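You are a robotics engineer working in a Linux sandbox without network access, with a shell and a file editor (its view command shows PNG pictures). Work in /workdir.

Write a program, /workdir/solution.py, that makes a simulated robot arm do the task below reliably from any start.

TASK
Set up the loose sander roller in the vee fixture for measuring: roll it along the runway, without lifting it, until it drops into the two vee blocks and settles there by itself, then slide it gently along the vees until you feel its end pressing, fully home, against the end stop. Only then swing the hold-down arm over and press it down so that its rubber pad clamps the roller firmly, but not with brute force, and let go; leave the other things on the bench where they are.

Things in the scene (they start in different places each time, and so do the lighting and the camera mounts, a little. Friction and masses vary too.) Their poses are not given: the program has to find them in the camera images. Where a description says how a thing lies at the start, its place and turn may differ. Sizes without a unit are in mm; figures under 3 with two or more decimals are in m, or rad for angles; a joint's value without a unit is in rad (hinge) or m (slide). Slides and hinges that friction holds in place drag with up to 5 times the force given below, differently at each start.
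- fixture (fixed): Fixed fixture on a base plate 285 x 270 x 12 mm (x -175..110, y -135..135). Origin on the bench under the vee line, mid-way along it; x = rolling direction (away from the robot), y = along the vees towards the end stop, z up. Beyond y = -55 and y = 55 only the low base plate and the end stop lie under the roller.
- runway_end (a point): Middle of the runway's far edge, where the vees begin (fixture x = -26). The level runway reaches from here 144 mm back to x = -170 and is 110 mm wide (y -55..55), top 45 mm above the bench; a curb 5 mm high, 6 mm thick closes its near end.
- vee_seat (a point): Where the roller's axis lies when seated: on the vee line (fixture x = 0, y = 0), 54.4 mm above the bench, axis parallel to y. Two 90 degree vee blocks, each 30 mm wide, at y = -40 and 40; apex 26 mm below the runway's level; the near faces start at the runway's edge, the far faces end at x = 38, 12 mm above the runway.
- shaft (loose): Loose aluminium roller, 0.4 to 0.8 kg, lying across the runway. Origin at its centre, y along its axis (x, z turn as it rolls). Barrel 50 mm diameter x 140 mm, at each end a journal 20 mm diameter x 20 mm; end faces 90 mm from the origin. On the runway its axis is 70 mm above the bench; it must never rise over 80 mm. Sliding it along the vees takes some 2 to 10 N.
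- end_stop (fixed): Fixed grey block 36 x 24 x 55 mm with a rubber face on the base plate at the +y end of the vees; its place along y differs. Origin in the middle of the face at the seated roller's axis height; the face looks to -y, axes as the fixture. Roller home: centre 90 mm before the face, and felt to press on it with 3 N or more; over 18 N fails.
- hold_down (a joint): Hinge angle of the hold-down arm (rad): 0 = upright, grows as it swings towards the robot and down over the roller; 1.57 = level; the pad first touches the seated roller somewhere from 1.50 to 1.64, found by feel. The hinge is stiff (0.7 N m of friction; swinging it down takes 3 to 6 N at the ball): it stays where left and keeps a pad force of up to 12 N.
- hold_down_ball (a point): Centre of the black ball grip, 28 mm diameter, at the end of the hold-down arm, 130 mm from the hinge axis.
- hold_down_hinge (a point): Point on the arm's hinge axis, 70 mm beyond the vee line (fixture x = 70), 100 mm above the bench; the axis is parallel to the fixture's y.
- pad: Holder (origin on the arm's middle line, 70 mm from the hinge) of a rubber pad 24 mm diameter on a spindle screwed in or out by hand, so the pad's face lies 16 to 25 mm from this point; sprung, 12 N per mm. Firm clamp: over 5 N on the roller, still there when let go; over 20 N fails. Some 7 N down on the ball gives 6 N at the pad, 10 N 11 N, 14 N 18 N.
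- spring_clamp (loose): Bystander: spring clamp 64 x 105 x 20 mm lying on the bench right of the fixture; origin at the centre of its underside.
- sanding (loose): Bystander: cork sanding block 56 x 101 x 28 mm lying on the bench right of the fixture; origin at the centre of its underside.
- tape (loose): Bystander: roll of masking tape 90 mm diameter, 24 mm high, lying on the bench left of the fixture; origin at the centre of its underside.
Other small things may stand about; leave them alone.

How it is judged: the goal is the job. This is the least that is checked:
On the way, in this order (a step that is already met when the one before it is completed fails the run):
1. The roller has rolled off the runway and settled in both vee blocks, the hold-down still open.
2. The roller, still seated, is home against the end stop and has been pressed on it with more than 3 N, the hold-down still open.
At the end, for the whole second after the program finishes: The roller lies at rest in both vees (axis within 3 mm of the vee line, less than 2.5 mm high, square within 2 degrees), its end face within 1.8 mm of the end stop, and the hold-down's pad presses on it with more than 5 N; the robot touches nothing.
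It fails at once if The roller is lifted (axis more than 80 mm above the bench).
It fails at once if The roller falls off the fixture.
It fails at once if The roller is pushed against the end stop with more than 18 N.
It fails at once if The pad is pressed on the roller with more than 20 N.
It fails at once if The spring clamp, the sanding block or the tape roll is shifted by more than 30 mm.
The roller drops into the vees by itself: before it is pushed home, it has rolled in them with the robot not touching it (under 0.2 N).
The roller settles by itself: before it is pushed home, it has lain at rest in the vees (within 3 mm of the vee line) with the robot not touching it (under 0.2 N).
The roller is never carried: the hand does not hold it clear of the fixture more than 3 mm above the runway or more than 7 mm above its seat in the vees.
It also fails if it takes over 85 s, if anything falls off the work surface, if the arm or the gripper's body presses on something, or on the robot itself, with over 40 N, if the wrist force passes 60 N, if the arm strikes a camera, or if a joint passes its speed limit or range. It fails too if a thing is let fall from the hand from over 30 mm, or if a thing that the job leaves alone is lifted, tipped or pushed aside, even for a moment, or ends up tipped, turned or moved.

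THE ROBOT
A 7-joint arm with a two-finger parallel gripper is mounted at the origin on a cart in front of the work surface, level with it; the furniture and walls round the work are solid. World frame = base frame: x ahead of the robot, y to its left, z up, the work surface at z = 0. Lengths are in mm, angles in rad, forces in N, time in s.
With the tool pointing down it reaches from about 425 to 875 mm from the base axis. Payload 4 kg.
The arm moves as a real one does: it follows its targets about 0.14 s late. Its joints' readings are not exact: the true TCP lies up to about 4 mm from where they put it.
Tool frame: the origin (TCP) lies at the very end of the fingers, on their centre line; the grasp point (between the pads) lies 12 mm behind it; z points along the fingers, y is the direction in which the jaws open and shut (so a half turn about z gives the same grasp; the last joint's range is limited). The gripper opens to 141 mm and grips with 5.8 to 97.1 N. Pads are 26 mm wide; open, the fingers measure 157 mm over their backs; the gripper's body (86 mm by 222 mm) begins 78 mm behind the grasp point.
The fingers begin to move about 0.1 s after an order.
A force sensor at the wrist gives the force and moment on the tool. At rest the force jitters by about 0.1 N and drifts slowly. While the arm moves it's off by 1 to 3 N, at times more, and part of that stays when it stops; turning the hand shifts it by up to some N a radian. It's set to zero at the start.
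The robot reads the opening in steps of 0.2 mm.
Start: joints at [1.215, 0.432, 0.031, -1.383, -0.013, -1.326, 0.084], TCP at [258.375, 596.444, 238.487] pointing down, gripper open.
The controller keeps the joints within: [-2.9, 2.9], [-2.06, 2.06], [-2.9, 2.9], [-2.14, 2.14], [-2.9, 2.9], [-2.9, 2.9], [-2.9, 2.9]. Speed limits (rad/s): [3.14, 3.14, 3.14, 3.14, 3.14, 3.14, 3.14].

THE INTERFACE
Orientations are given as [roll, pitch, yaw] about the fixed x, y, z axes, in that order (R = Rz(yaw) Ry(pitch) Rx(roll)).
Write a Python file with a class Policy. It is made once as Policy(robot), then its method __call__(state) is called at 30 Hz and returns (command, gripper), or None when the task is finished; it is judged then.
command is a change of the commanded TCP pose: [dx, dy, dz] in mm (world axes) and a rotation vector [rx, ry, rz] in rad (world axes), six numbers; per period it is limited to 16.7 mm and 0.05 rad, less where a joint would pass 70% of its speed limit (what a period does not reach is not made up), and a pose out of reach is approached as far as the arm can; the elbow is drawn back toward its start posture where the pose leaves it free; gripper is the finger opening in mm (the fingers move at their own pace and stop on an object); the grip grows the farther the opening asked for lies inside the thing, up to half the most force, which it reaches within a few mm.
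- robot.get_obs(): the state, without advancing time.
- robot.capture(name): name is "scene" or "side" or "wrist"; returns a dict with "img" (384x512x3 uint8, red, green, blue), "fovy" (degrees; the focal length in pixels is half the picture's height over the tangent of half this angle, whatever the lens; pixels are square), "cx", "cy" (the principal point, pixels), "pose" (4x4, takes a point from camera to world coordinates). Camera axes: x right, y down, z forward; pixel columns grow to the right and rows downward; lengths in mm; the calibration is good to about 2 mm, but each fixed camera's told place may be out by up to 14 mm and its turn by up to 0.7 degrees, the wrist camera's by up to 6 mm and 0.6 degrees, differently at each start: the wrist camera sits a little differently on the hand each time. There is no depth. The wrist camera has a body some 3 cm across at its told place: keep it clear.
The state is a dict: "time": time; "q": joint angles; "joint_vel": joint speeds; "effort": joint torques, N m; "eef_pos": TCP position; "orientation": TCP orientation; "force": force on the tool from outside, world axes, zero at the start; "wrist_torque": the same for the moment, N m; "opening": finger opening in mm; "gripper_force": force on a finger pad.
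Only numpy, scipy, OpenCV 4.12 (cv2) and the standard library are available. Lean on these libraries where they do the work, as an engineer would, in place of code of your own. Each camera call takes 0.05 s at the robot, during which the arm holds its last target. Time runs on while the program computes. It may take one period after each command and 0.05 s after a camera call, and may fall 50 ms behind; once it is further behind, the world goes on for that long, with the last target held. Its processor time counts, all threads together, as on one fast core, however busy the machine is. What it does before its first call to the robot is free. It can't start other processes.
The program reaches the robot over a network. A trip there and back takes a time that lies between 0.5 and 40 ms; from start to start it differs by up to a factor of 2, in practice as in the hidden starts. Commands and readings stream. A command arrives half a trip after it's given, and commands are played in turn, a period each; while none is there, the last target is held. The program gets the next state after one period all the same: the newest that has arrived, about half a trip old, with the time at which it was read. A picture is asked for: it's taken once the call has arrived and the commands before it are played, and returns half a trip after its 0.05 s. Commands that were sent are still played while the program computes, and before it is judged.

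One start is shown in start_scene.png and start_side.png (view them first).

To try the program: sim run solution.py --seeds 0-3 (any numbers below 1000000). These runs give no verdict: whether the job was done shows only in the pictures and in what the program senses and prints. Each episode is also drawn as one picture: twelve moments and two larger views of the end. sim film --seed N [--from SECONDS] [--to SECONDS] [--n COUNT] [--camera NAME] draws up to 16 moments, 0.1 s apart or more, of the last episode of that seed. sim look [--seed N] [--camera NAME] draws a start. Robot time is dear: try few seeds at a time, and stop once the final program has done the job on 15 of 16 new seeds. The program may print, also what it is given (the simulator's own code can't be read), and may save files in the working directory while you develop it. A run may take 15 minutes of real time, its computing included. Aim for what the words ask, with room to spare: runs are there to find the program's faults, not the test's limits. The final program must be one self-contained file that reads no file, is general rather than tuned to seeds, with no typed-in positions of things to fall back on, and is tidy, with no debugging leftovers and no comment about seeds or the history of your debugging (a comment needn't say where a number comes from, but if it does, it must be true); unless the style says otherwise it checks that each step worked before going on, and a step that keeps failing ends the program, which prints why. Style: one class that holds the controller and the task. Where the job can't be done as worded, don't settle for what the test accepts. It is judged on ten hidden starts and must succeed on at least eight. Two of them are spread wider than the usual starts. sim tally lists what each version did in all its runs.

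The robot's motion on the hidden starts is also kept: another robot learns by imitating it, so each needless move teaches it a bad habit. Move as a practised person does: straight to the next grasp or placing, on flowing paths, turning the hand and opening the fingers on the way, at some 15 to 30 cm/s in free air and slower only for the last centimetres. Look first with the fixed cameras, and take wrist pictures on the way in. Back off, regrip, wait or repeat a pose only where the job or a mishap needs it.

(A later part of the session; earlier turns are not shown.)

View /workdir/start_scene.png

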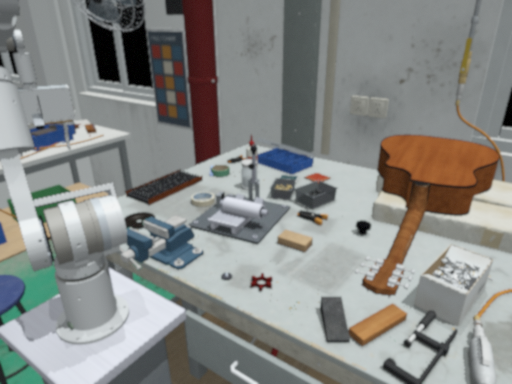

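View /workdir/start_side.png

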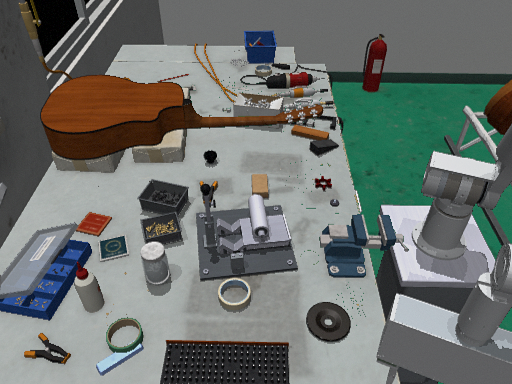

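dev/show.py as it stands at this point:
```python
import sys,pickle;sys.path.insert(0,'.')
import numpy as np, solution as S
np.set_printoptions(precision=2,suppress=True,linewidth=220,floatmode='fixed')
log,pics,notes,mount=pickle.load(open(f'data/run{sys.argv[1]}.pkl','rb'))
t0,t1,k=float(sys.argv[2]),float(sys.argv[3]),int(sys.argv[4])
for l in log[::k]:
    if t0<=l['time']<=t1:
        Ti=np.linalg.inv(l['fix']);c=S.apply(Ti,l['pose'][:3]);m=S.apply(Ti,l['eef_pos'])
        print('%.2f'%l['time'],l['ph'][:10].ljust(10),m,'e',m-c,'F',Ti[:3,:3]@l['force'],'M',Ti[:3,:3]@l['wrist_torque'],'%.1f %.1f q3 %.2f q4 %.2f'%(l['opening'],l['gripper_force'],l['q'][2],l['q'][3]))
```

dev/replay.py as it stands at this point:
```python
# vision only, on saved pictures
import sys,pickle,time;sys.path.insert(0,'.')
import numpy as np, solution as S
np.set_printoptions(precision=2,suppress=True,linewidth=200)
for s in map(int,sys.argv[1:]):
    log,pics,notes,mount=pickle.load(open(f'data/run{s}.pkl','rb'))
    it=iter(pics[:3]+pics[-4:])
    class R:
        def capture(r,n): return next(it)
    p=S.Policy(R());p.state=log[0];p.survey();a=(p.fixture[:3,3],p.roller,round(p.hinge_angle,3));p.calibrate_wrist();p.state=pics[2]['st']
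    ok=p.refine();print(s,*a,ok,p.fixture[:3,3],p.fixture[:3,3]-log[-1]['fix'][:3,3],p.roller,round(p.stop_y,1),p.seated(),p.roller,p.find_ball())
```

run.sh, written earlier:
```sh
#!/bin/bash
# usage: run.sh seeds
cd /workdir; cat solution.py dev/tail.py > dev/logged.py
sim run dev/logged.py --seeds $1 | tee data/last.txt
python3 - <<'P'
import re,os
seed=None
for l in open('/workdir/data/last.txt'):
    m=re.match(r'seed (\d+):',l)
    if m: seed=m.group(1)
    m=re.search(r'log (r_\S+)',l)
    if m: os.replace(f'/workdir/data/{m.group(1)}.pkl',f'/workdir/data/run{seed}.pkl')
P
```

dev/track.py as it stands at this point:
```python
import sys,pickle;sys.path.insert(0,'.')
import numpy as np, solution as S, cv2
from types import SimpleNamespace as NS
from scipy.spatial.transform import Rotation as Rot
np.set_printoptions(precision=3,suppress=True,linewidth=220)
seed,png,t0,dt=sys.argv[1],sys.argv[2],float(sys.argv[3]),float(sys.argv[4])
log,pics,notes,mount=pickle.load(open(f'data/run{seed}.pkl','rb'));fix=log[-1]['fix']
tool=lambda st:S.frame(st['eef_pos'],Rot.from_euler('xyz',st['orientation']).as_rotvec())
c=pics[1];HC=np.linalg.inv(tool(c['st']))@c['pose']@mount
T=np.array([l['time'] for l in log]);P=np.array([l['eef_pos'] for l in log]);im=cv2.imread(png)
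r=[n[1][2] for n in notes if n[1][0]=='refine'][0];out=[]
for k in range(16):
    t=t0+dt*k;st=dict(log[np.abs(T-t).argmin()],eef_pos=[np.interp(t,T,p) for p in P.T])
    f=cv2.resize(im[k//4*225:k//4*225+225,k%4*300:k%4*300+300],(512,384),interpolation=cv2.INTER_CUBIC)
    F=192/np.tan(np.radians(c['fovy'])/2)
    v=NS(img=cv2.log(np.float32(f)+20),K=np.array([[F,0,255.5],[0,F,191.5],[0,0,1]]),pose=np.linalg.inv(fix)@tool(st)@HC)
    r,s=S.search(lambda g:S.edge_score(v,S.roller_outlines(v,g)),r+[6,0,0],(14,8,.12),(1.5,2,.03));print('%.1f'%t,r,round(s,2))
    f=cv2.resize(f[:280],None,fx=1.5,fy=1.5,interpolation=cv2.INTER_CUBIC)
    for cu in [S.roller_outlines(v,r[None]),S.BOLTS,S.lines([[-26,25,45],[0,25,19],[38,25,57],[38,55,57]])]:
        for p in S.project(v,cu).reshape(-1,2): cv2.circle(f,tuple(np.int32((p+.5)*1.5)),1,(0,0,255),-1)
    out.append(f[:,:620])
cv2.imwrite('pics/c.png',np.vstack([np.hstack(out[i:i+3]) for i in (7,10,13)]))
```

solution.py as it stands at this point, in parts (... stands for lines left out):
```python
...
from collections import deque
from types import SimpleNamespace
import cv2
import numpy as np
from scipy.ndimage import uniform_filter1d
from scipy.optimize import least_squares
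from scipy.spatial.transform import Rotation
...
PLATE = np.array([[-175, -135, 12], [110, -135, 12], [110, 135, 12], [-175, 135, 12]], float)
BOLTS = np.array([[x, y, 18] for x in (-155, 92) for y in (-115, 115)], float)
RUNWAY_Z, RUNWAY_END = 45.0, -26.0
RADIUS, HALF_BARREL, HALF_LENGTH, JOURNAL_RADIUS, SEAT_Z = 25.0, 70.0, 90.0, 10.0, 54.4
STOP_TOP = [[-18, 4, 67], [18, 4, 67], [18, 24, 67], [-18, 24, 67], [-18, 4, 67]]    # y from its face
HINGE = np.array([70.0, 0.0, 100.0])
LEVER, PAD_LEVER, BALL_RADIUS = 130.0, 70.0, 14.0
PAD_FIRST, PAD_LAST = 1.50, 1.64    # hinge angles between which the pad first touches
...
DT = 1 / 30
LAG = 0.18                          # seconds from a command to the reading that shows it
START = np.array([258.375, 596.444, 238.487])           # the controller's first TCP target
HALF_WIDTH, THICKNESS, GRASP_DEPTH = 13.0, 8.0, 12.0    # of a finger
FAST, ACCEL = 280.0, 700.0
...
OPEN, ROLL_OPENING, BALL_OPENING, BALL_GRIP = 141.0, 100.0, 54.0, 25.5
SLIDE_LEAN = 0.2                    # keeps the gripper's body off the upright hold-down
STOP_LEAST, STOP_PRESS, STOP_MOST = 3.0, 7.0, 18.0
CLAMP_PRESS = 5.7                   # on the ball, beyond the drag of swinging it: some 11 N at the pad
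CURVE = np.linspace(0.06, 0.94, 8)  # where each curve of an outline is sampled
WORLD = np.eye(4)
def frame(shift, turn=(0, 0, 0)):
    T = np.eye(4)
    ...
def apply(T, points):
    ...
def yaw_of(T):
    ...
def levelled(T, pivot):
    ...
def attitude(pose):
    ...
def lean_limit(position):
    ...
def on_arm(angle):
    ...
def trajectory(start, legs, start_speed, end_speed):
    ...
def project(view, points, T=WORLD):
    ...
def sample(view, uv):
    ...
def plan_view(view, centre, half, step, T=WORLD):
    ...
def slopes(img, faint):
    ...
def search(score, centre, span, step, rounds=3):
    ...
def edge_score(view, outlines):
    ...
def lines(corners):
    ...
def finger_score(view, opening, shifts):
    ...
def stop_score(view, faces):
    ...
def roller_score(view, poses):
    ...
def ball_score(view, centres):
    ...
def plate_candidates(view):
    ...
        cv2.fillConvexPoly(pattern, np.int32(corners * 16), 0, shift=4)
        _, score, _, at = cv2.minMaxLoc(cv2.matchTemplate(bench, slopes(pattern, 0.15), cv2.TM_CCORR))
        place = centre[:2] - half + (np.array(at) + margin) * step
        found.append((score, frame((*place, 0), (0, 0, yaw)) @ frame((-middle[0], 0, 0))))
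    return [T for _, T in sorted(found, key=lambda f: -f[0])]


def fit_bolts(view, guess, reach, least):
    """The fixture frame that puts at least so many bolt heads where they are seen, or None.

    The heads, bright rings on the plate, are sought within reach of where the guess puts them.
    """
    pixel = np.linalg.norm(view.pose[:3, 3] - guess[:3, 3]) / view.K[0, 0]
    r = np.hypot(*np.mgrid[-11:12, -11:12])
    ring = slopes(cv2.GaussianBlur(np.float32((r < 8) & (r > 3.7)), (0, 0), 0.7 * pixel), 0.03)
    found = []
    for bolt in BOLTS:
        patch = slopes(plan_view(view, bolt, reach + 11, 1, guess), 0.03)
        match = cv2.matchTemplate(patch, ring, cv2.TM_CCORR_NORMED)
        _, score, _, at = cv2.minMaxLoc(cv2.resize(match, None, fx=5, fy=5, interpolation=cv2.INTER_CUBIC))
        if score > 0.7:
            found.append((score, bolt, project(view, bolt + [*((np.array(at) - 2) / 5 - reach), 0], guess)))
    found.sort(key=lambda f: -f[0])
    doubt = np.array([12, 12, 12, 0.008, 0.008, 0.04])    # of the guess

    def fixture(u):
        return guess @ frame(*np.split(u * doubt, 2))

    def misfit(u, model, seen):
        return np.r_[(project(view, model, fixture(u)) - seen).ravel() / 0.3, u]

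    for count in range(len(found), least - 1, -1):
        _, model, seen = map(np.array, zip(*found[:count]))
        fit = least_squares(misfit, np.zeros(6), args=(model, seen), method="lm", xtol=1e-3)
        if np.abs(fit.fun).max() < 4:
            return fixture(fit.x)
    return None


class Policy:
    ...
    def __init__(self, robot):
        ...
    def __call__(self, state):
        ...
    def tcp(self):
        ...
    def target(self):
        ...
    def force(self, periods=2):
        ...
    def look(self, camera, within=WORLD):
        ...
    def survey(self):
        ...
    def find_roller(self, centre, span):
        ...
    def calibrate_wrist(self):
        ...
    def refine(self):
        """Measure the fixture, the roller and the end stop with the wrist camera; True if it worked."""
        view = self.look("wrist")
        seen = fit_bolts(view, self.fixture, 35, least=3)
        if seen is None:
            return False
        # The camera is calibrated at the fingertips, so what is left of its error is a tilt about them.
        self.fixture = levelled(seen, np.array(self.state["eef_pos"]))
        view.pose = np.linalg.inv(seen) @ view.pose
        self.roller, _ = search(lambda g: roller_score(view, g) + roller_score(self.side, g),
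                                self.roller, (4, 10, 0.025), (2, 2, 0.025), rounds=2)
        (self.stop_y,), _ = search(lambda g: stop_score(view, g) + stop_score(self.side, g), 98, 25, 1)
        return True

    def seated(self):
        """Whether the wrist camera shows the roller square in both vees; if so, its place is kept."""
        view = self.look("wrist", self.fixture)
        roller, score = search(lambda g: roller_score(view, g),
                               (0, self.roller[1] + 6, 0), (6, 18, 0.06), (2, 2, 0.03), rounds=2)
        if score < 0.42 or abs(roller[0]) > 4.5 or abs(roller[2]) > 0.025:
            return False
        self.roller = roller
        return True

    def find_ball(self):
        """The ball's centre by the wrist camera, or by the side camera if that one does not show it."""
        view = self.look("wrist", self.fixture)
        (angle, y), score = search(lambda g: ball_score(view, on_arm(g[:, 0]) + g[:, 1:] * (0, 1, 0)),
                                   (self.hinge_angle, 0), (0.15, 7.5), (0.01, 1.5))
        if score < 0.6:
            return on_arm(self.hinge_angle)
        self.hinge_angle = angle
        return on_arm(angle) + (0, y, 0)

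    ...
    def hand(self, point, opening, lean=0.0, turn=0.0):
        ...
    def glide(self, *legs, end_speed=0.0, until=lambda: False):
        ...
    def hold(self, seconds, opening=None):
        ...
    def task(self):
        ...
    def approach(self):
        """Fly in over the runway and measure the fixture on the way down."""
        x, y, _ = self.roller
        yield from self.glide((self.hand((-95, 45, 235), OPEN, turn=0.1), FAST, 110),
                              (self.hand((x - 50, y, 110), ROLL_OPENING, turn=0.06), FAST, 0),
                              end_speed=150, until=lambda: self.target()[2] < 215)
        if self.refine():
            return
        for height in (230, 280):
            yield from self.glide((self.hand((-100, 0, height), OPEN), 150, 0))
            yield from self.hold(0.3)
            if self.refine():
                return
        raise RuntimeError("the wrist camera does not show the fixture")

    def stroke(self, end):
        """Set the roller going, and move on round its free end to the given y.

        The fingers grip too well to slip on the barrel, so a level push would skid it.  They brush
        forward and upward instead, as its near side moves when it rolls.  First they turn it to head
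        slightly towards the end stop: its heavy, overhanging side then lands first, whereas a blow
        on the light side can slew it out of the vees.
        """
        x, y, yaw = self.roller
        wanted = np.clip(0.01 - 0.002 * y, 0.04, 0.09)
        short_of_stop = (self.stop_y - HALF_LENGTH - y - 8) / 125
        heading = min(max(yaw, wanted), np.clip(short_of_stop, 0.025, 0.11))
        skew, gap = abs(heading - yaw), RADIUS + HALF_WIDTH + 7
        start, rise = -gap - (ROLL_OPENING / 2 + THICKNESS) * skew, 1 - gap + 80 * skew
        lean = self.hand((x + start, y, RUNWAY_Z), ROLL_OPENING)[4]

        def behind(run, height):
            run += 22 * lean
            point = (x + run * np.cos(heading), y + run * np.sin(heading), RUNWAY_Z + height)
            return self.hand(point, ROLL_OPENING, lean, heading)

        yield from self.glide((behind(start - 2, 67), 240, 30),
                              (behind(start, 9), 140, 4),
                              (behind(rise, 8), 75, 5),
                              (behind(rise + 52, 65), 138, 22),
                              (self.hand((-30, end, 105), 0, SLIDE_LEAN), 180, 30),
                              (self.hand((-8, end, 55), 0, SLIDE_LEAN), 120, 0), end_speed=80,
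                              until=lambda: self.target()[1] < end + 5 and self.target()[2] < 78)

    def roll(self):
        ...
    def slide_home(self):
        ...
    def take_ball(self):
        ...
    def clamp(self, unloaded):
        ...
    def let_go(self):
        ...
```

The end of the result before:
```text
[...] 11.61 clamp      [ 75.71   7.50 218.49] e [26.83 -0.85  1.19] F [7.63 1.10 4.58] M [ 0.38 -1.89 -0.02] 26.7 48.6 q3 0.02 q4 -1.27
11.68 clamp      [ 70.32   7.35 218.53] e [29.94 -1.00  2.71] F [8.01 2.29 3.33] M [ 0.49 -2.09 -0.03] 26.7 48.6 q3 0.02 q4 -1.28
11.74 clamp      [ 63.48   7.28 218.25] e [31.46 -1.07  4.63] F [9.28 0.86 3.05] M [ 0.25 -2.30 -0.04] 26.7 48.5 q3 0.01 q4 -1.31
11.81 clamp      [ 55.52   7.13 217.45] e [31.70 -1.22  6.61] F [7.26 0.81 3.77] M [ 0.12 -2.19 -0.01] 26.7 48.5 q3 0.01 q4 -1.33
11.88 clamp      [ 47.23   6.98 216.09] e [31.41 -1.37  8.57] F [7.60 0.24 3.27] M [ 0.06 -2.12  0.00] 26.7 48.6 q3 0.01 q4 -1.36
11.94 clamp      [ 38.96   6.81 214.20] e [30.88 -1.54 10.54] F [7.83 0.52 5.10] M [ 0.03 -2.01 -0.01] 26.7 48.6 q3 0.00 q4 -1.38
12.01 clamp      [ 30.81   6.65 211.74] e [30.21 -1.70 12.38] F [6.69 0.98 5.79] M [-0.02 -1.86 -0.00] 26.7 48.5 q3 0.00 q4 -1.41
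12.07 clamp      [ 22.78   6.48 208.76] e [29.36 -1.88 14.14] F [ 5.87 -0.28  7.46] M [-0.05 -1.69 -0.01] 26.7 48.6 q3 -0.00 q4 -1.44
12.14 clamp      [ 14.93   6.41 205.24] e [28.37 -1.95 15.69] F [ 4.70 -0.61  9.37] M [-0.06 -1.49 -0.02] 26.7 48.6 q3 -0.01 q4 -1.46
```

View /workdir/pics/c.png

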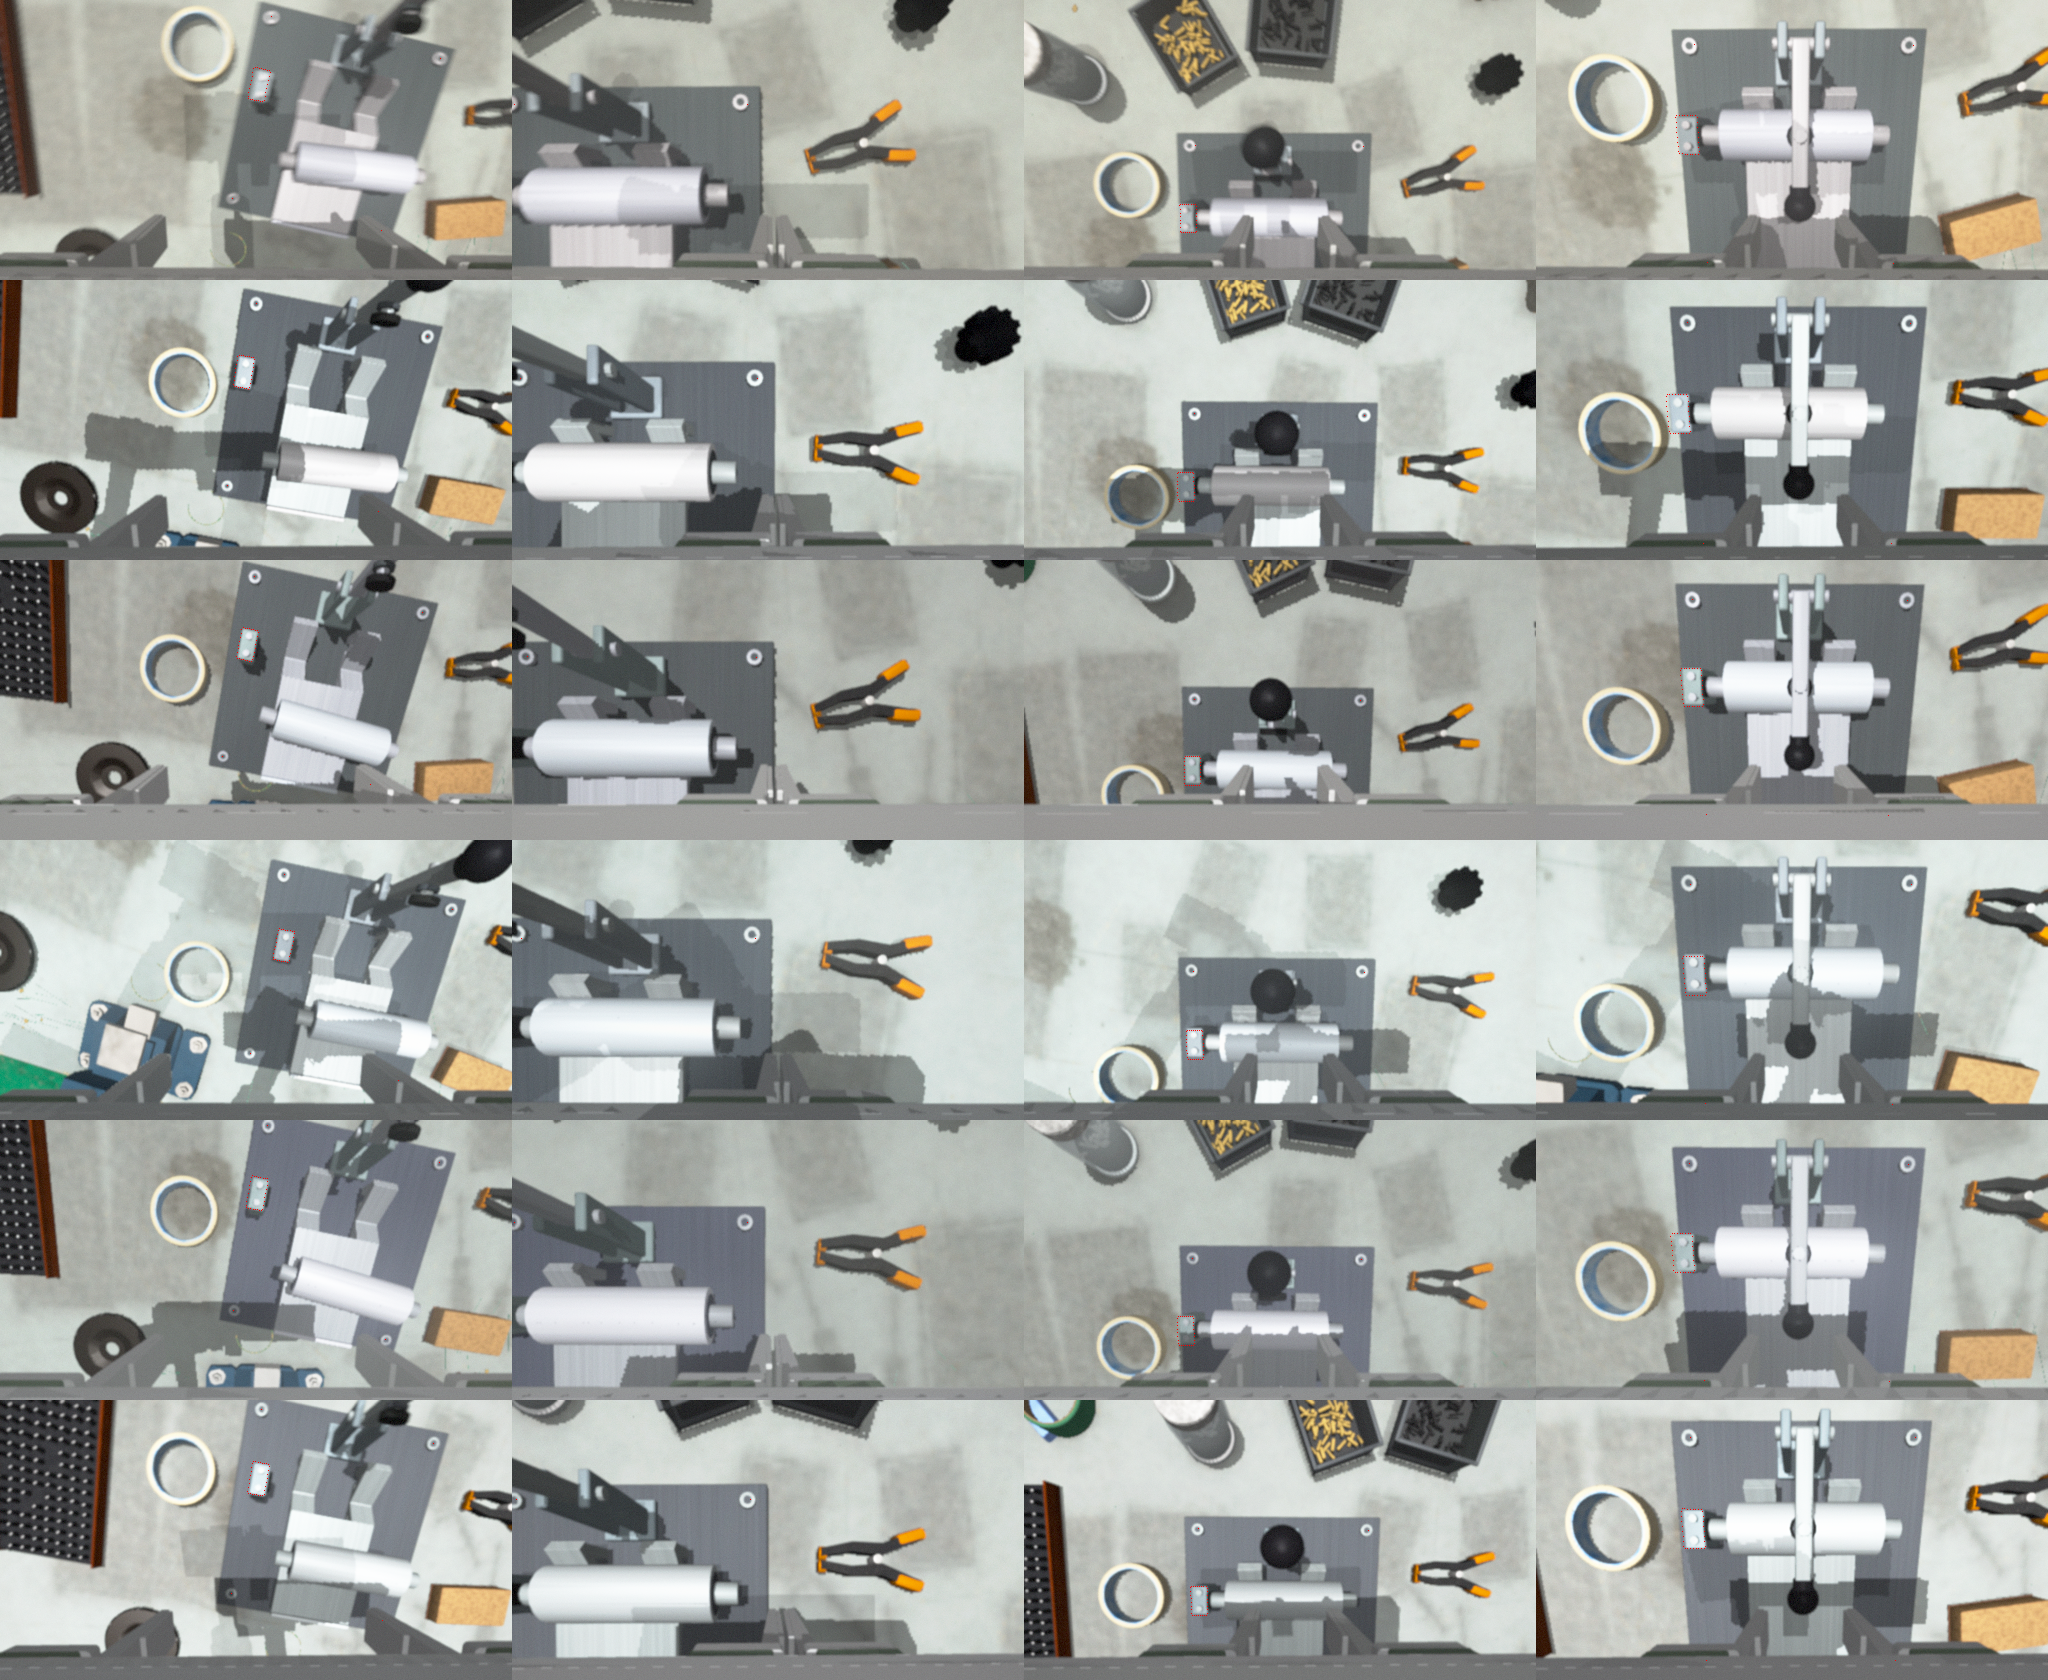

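```bash
cd /workdir; cat > dev/sum.py <<'E'
import sys,pickle;sys.path.insert(0,'.')
import numpy as np, solution as S
np.set_printoptions(precision=1,suppress=True,linewidth=220,floatmode='fixed')
for s in map(int,sys.argv[1:]):
    log,pics,notes,mount=pickle.load(open(f'data/run{s}.pkl','rb'));o=''
    for ph in ('roll','slide_home','take_ball','clamp','let_go'):
        L=[l for l in log if l['ph'].startswith(ph)]
        if not L: continue
        P=np.array([S.apply(np.linalg.inv(l['fix']),l['eef_pos']) for l in L]);F=np.array([l['force'] for l in L])
        if ph=='roll':
            m=(P[:,2]<85);o+=' stroke F %.1f pad %.1f zmin %.1f q4 %.2f |'%(np.linalg.norm(F[m]-np.median(F,0),axis=1).max(),max(l['gripper_force'] for l in L),P[:,2].min(),min(l['q'][3] for l in L))
        elif ph=='slide_home':
            k=P[:,1]>P[-1,1]-.5;o+=' slide F %.1f z %.1f..%.1f v@stop %.0f |'%(np.linalg.norm(F,axis=1).max(),P[k,2].min(),P[k,2].max(),(P[k.argmax(),1]-P[k.argmax()-3,1])*10)
        elif ph=='let_go': o+=' letgo Fz min %.1f'%min(l['force'][2] for l in L if l['gripper_force']>1)
        else: o+=' %s F %.1f |'%(ph,np.linalg.norm(F,axis=1).max())
    print(s,o,'T %.1f'%log[-1]['time'])
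E
python3 dev/sum.py 100 101 102 103 104 105; python3 dev/show.py 104 3.5 4.4 1; sim film --seed 104 --from 3.7 --to 5.2 --n 16 --camera wrist
```

```text
100  stroke F 2.9 pad 0.5 zmin 56.3 q4 -1.90 | slide F 8.4 z 43.3..43.5 v@stop 6 | take_ball F 8.6 | clamp F 15.0 | letgo Fz min 9.5 T 16.5
101  stroke F 2.9 pad 0.8 zmin 56.2 q4 -1.96 | slide F 8.9 z 43.6..43.7 v@stop 6 | take_ball F 8.9 | clamp F 14.7 | letgo Fz min 8.5 T 16.6
102  stroke F 1.8 pad 1.0 zmin 53.2 q4 -2.04 | slide F 9.5 z 43.9..44.1 v@stop 8 | take_ball F 10.1 | clamp F 14.9 | letgo Fz min 9.5 T 16.7
103  stroke F 2.0 pad 0.4 zmin 53.4 q4 -2.00 | slide F 8.6 z 44.4..45.3 v@stop 8 | take_ball F 8.6 | clamp F 14.7 | letgo Fz min 8.5 T 17.6
104  stroke F 2.3 pad 1.0 zmin 53.0 q4 -2.03 | slide F 10.8 z 44.0..44.2 v@stop 8 | take_ball F 10.9 | clamp F 14.8 | letgo Fz min 8.9 T 16.7
105  stroke F 2.2 pad 0.6 zmin 54.4 q4 -1.91 | slide F 8.5 z 44.3..44.4 v@stop 9 | take_ball F 8.6 | clamp F 14.2 | letgo Fz min 10.3 T 16.1
3.52 roll/strok [-145.57  -28.56   75.26] e [-1.27 -2.32 20.31] F [ 0.16  0.66 -1.90] M [-0.01 -0.01  0.01] 100.1 0.0 q3 -0.41 q4 -2.02
3.56 roll/strok [-145.09  -28.65   70.82] e [-2.45 -2.50 16.79] F [ 1.09  0.39 -1.71] M [ 0.00 -0.02  0.01] 100.1 0.0 q3 -0.40 q4 -2.03
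3.59 roll/strok [-144.72  -28.66   66.83] e [-4.43 -2.65 13.07] F [ 0.56 -0.63 -1.26] M [-0.02 -0.02  0.02] 100.1 0.0 q3 -0.40 q4 -2.03
3.62 roll/strok [-144.65  -28.49   63.36] e [-6.85 -2.62  9.71] F [ 0.08 -0.48 -0.69] M [-0.02  0.01 -0.01] 100.1 0.0 q3 -0.40 q4 -2.03
3.66 roll/strok [-144.48  -28.24   60.52] e [-9.17 -2.51  6.98] F [-0.45 -0.78 -0.89] M [-0.03  0.04 -0.01] 100.1 0.0 q3 -0.40 q4 -2.03
3.69 roll/strok [-144.09  -27.99   58.32] e [-11.27  -2.40   4.89] F [-0.12  0.05  0.60] M [ 0.03  0.01 -0.01] 100.1 0.0 q3 -0.40 q4 -2.03
3.73 roll/strok [-143.41  -27.88   56.27] e [-13.09  -2.43   2.95] F [ 0.56 -0.14 -1.36] M [-0.05 -0.09  0.00] 100.1 0.0 q3 -0.39 q4 -2.03
3.76 roll/strok [-143.16  -27.71   54.82] e [-15.34  -2.40   1.59] F [-0.74 -0.34 -0.84] M [-0.00  0.00 -0.02] 100.1 0.0 q3 -0.39 q4 -2.03
3.79 roll/strok [-142.58  -27.49   54.02] e [-17.33  -2.33   0.48] F [-1.66 -0.12 -0.33] M [-0.01  0.11 -0.00] 100.1 0.0 q3 -0.39 q4 -2.03
3.83 roll/strok [-140.27  -27.21   53.44] e [-17.59  -2.19  -1.17] F [-0.75  0.03  0.18] M [-0.01  0.07 -0.00] 100.1 0.0 q3 -0.39 q4 -2.02
3.86 roll/strok [-137.23  -26.86   53.19] e [-16.99  -1.98  -3.39] F [ 0.03 -0.20  1.05] M [-0.12  0.18 -0.01] 100.1 0.9 q3 -0.39 q4 -2.02
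3.89 roll/strok [-134.26  -26.76   53.05] e [-16.65  -2.02  -6.42] F [-2.06 -0.52  0.91] M [-0.18  0.26 -0.00] 100.1 0.4 q3 -0.39 q4 -2.01
3.92 roll/strok [-131.02  -26.67   53.17] e [-16.46  -2.11  -9.64] F [-0.83 -0.90 -0.69] M [-0.16  0.03 -0.03] 100.1 0.2 q3 -0.38 q4 -2.01
3.96 roll/strok [-127.96  -26.28   53.80] e [-16.50  -1.90 -12.41] F [ 0.47 -0.89 -0.51] M [-0.28  0.17 -0.10] 100.1 1.0 q3 -0.38 q4 -2.00
3.99 roll/strok [-125.23  -25.80   54.88] e [-16.85  -1.59 -14.73] F [-0.08 -1.32 -1.60] M [-0.13  0.07 -0.01] 100.1 0.3 q3 -0.38 q4 -1.99
4.03 roll/strok [-122.63  -25.37   56.58] e [-17.35  -1.33 -16.43] F [-0.53 -0.86 -1.99] M [-0.13  0.13 -0.05] 100.1 0.3 q3 -0.38 q4 -1.99
4.06 roll/strok [-119.93  -24.84   58.83] e [-17.75  -0.98 -17.58] F [-0.16 -0.22 -1.52] M [-0.15  0.16 -0.06] 100.1 0.4 q3 -0.38 q4 -1.98
4.09 roll/strok [-116.94  -24.49   61.54] e [-17.85  -0.81 -18.27] F [-1.49  0.10 -0.99] M [-0.14  0.16 -0.03] 100.1 0.4 q3 -0.38 q4 -1.97
4.12 roll/strok [-113.69  -24.30   64.60] e [-17.70  -0.79 -18.60] F [-1.09  0.23  0.01] M [-0.13  0.12 -0.04] 100.1 0.3 q3 -0.38 q4 -1.96
4.16 roll/strok [-110.36  -24.04   67.73] e [-17.46  -0.71 -18.87] F [-1.60 -0.54  0.46] M [-0.10  0.09 -0.03] 100.1 0.3 q3 -0.38 q4 -1.95
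4.19 roll/strok [-107.03  -23.76   70.89] e [-17.23  -0.60 -19.10] F [-1.87  0.15 -0.24] M [-0.02  0.01  0.01] 100.1 0.1 q3 -0.38 q4 -1.94
4.22 roll/strok [-103.70  -23.48   74.08] e [-16.99  -0.50 -19.31] F [-0.83 -0.65 -0.48] M [ 0.01  0.01 -0.01] 100.1 0.0 q3 -0.38 q4 -1.93
4.26 roll/strok [-100.22  -23.25   77.27] e [-16.66  -0.23 -19.49] F [-1.01 -0.81  0.34] M [-0.00 -0.00 -0.00] 100.1 0.0 q3 -0.38 q4 -1.92
4.29 roll/strok [-96.56 -23.08  80.47] e [-16.25   0.54 -19.52] F [-1.06 -0.42 -0.02] M [-0.01 -0.01  0.01] 100.1 0.0 q3 -0.37 q4 -1.91
4.33 roll/strok [-92.88 -22.88  83.70] e [-15.66   1.99 -19.06] F [ 0.51 -0.10 -1.07] M [-0.02 -0.14 -0.02] 100.1 0.0 q3 -0.37 q4 -1.90
4.36 roll/strok [-89.93 -22.68  86.97] e [-15.52   4.01 -18.03] F [-0.54 -0.04 -0.24] M [-0.00 -0.03 -0.02] 100.1 0.0 q3 -0.37 q4 -1.89
4.39 roll/strok [-87.18 -22.63  90.11] e [-15.36   6.48 -16.64] F [-0.60 -0.91  0.06] M [ 0.00 -0.00 -0.01] 100.1 0.0 q3 -0.37 q4 -1.88
picture: /workdir/pics/part_7_104.png
```

```bash
cd /workdir; python3 - <<'E'
s=open('dev/track.py').read()
s=s.replace("r=[n[1][2] for n in notes if n[1][0]=='refine'][0]","r=np.array(eval(sys.argv[5]))").replace("S.edge_score(v,S.roller_outlines(v,g))","S.roller_score(v,g)").replace("S.roller_outlines(v,r[None]),","")
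open('dev/track.py','w').write(s)
E
python3 dev/track.py 104 pics/part_7_104.png 3.7 .1 "[-91,-23,-.09]"; sim film --seed 102 --from 3.7 --to 5.2 --n 16 --camera wrist;  python3 dev/track.py 102 pics/part_8_102.png 3.7 .1 "[-84,-16,-.08]"
```

View /workdir/pics/part_7_104.png

```text
3.7 [-91.6   -21.     -0.085] 0.46
3.8 [-91.84  -20.68   -0.085] 0.44
3.9 [-90.34  -23.16   -0.038] 0.47
4.0 [-85.6   -22.36    0.034] 0.41
4.1 [-78.1  -21.88   0.05] 0.42
4.2 [-67.84  -21.56    0.034] 0.41
4.3 [-58.24  -21.08    0.034] 0.41
4.4 [-48.1   -20.6     0.034] 0.41
4.5 [-39.7   -20.28    0.041] 0.43
4.6 [-30.94  -19.08    0.041] 0.48
4.7 [-23.44  -18.76    0.041] 0.51
4.8 [ -4.78  -14.76    0.048] 0.45
4.9 [ -0.94 -13.24  -0.  ] 0.49
5.0 [ -0.34  -18.44    0.007] 0.49
5.1 [ -1.18 -14.12  -0.01] 0.5
5.2 [ -0.34  -14.12    0.014] 0.52
picture: /workdir/pics/part_8_102.png
3.7 [-85.26 -15.68  -0.08] 0.54
3.8 [-85.62 -16.16  -0.08] 0.5
3.9 [-82.86 -12.16  -0.02] 0.47
4.0 [-76.26  -14.64    0.015] 0.49
4.1 [-66.9   -14.96    0.015] 0.51
4.2 [-57.    -14.48    0.015] 0.53
4.3 [-47.1   -14.48    0.015] 0.54
4.4 [-37.5  -14.16   0.01] 0.58
4.5 [-29.1   -13.04    0.017] 0.66
4.6 [-18.     -8.72    0.017] 0.61
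4.7 [-3.48  -8.08  -0.008] 0.67
4.8 [-1.32  -6.96   0.004] 0.66
4.9 [-1.32  -7.44   0.004] 0.68
5.0 [-1.68  -7.76   0.016] 0.66
5.1 [-0.24  -8.24  -0.001] 0.67
5.2 [ -0.24  -12.24   -0.001] 0.65
```

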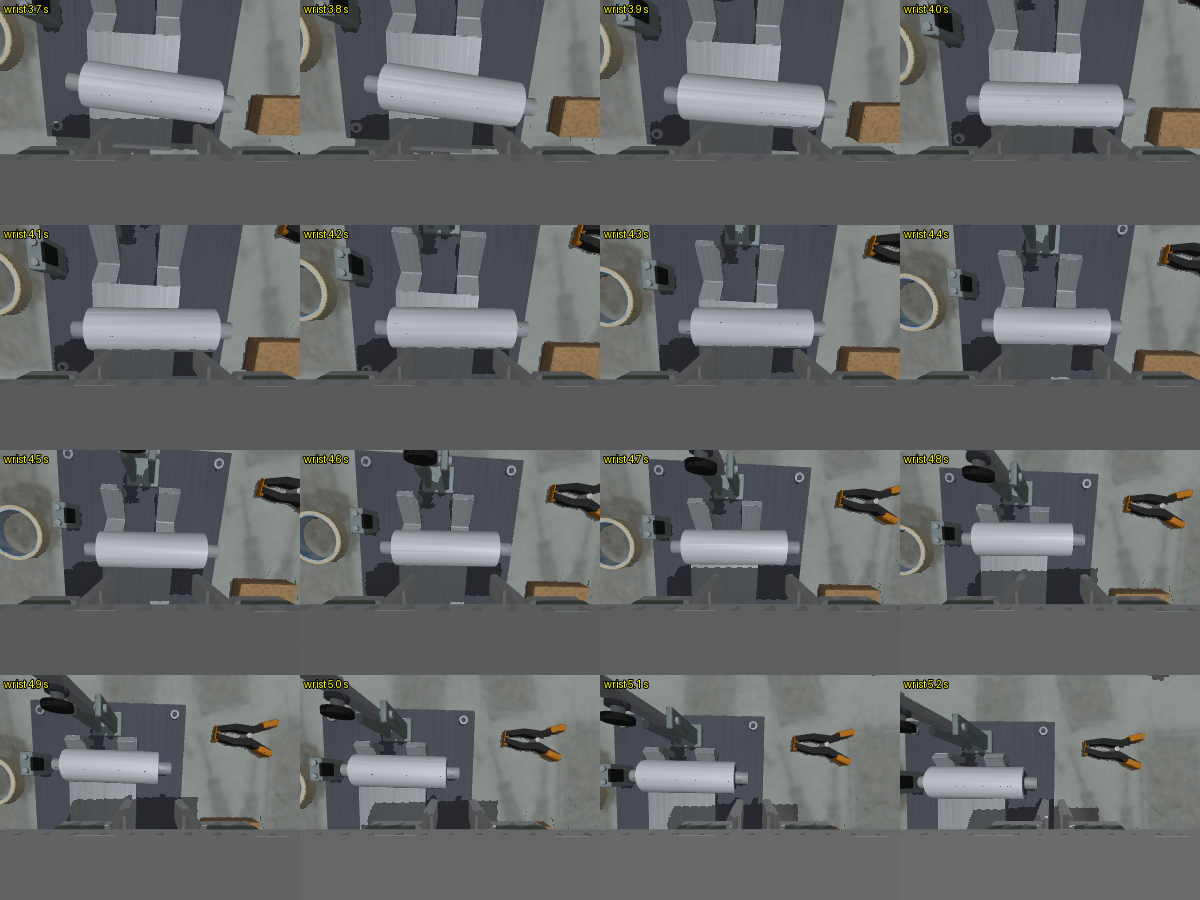

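```bash
cd /workdir; python3 - <<'E'
s=open('solution.py').read()
def rep(a,b):
    global s
    assert s.count(a)==1,(a,s.count(a)); s=s.replace(a,b)
rep("def fit_bolts(view, guess, reach, least):","def fit_bolts(view, guess, reach, least, doubt=(12, 12, 12, 0.008, 0.008, 0.04)):")
rep('''are sought within reach of where the guess puts them.
''','''are sought within reach of where the guess puts them.
    Doubt is the guess's likely error, as a shift and a rotation vector.
''')
rep("    doubt = np.array([12, 12, 12, 0.008, 0.008, 0.04])    # of the guess\n","")
rep('''        view = self.look("wrist", self.fixture)
        roller, score =''','''        view = self.look("wrist")
        seen = fit_bolts(view, self.fixture, 12, least=1, doubt=(5, 5, 0.5, 0.0005, 0.0005, 0.002))
        if seen is not None:
            self.fixture = seen
        view.pose = np.linalg.inv(self.fixture) @ view.pose
        roller, score =''')
rep('''"""Whether the wrist camera shows the roller square in both vees; if so, its place is kept."""''','''"""Correct the fixture's place from close up, and tell whether the roller lies square in both vees."""''')
rep("abs(roller[0]) > 4.5","abs(roller[0]) > 4")
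rep("(0.15, 7.5), (0.01, 1.5)","(0.15, 9), (0.01, 1.5)")
rep('''        """Fly in over the runway and measure the fixture on the way down."""
        x, y, _ = self.roller
        yield from self.glide((self.hand((-95, 45, 235), OPEN, turn=0.1), FAST, 110),
                              (self.hand((x - 50, y, 110), ROLL_OPENING, turn=0.06), FAST, 0),
''','''        """Fly in over the runway, easing off for a sharp picture of the fixture on the way down."""
        x, y, _ = self.roller
        over = self.hand((-95, 35, 235), OPEN, turn=0.1)
        yield from self.glide((0.25 * self.pose + 0.75 * over, FAST, 60),
                              (over, 180, 80),
                              (self.hand((x - 50, y, 110), ROLL_OPENING, turn=0.07), 160, 0),
''')
rep("np.clip(0.01 - 0.002 * y, 0.04, 0.09)","np.clip(0.025 - 0.002 * y, 0.05, 0.1)")
rep("np.clip(short_of_stop, 0.025, 0.11)","np.clip(short_of_stop, 0.03, 0.11)")
rep("(self.stop_y - HALF_LENGTH - y - 8) / 125\n","(self.stop_y - HALF_LENGTH - y - 8) / 125    # it drifts some 125 mm per rad\n")
open('solution.py','w').write(s)
E
python3 dev/replay.py 100 101 102 103 104 105 2 3; dev/run.sh 200-203
```

```text
100 [633.55 -68.16   0.  ] [-68.64 -25.96   0.12] -0.046 True [623.3  -71.2   -3.88] [0. 0. 0.] [-73.44 -23.16   0.11] 97.0 True [  0.   -18.36   0.01] [ 76.29   1.26 229.85]
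101 [619.35 -65.58   0.  ] [-96.64 -21.4    0.03] 0.088 True [610.23 -55.28  -3.73] [0. 0. 0.] [-92.64 -16.6    0.06] 99.6 True [  0.8 -10.6   0. ] [ 59.82  -0.9  229.6 ]
102 [582.41 -11.55   0.  ] [-86.24 -20.44  -0.08] -0.034 True [576.89   5.11  -2.66] [0. 0. 0.] [-84.24 -15.64  -0.08] 91.0 True [  0.   -10.84   0.  ] [ 74.94  -0.24 229.91]
103 [ 522.5  -168.24    0.  ] [-88.   -26.44  -0.08] 0.106 True [ 522.91 -183.96   -3.96] [0. 0. 0.] [-88.   -21.64  -0.08] 87.0 True [  0.   -16.44   0.  ] [ 55.47  -1.26 229.19]
104 [572.4  -21.47   0.  ] [-94.4  -24.04  -0.07] 0.03 True [583.61 -26.77  -2.47] [0. 0. 0.] [-91.2  -23.24  -0.09] 97.0 True [  0.   -18.04   0.  ] [ 65.79  -0.24 229.93]
105 [635.44  52.1    0.  ] [-85.76 -25.96   0.01] 0.109 True [636.62  60.97  -2.95] [0. 0. 0.] [-85.76 -25.56   0.01] 88.8 True [  0.   -19.56   0.  ] [ 57.64  -0.9  229.41]
2 [598.99 -16.73   0.  ] [-105.76  -39.16    0.02] -0.09 True [575.48 -31.13  -3.13] [-0.6  -0.17 -0.09] [-105.76  -31.56    0.02] 96.6 True [  0.8  -26.36   0.  ] [ 82.77   0.66 229.37]
3 [ 629.79 -121.47    0.  ] [-101.6   -25.96   -0.01] 0.038 True [ 623.5  -120.78   -4.36] [-1.17 -1.24 -0.81] [-100.8   -21.16   -0.01] 92.4 True [  0.8  -15.16   0.  ] [ 66.93  -1.86 229.96]
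seed 200: ran (19.99 s)
  peaks (forces smoothed over 0.04 s; joint_speed as a share of its limit): {'wrist_N': 14.37, 'joint_speed': 0.19}
  printed:
    0.00 [599.3 -64.4   0. ] [-92.96  -35.56   -0.024]:0.64 [-0.05]:1.97 [-0.456 -1.14   2.176]:0.83 cpu 0.424
    2.98 [599.9 -83.6  -3.5] [-92.16  -35.96   -0.024]:1.09 [92.]:1.36 cpu 0.084
    5.84 [600.7 -79.9  -3.4] [  0.   -29.16   0.  ]:0.52 cpu 0.038
    9.76 slide_home touch=-128.66 home=-97.50 at=-97.98 drag=1.30 push=7.64
    11.19 [600.7 -79.9  -3.4] [-0.078 -0.84 ]:1.49 cpu 0.022
    17.27 clamp actual=1.64 drag=7.91 push=13.20
    Done: pressed home with about 7 N, clamped with about 13 N.
    log r_1799219650_2279
seed 201: ran (18.37 s, 0.08 s of it while the program computed)
  peaks (forces smoothed over 0.04 s; joint_speed as a share of its limit): {'wrist_N': 14.68, 'joint_speed': 0.18}
  printed:
    0.00 [600.   55.8   0. ] [-88.96  -19.     -0.043]:0.58 [0.042]:1.16 [-2.544 -0.696  1.76 ]:0.73 cpu 0.428
    2.65 [587.9  41.4  -3.5] [-85.36  -18.2     0.002]:1.08 [93.]:1.37 cpu 0.084
    5.36 [591.   44.6  -4.2] [  0.8 -14.2   0. ]:0.55 cpu 0.063
    8.54 slide_home touch=-113.70 home=-96.50 at=-96.59 drag=1.54 push=8.12
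    9.97 [591.   44.6  -4.2] [0.051 0.   ]:1.52 cpu 0.025
    15.72 clamp actual=1.63 drag=7.36 push=12.84
    Done: pressed home with about 8 N, clamped with about 12 N.
    log r_1799219636_2281
seed 202: ran (18.19 s)
  peaks (forces smoothed over 0.04 s; joint_speed as a share of its limit): {'wrist_N': 13.33, 'joint_speed': 0.18}
  printed:
    0.00 [605.1  23.2   0. ] [-72.96  -32.44   -0.094]:0.60 [0.12]:1.96 [-6.336 -1.956  2.4  ]:0.76 cpu 0.433
    2.75 [601.2   5.1  -3.4] [-74.16  -33.24   -0.049]:1.05 [92.]:1.46 cpu 0.066
    5.60 [602.6   8.   -3.4] [  0.   -26.44   0.  ]:0.52 cpu 0.045
    9.04 slide_home touch=-125.94 home=-97.50 at=-98.63 drag=1.26 push=7.75
    10.47 [602.6   8.   -3.4] [ 0.118 -0.6  ]:1.56 cpu 0.020
    15.53 clamp actual=1.58 drag=6.36 push=11.39
    Done: pressed home with about 7 N, clamped with about 12 N.
    log r_1799219639_2282
seed 203: ran (17.92 s)
  peaks (forces smoothed over 0.04 s; joint_speed as a share of its limit): {'wrist_N': 14.86, 'joint_speed': 0.21}
  printed:
    0.00 [602.5   8.6   0. ] [-91.68 -25.48  -0.07]:0.66 [-0.102]:2.14 [-3.096  1.14   6.016]:0.76 cpu 0.398
    2.71 [609.5   7.5  -3.1] [-90.88 -22.68  -0.06]:1.11 [101.24]:1.18 cpu 0.082
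    5.49 [610.5  10.5  -3.1] [  0.8  -17.48   0.  ]:0.52 cpu 0.050
    8.81 slide_home touch=-116.98 home=-88.26 at=-92.21 drag=1.80 push=8.16
    10.24 [610.5  10.5  -3.1] [-0.112 -0.36 ]:1.30 cpu 0.024
    15.26 clamp actual=1.56 drag=7.69 push=12.84
    Done: pressed home with about 7 N, clamped with about 12 N.
    log r_1799219645_2284
seed 200 drawn, picture: /workdir/pics/film_23_200.png
seed 201 drawn, picture: /workdir/pics/film_23_201.png
seed 202 drawn, picture: /workdir/pics/film_23_202.png
seed 203 drawn, picture: /workdir/pics/film_23_203.png
4 run
```

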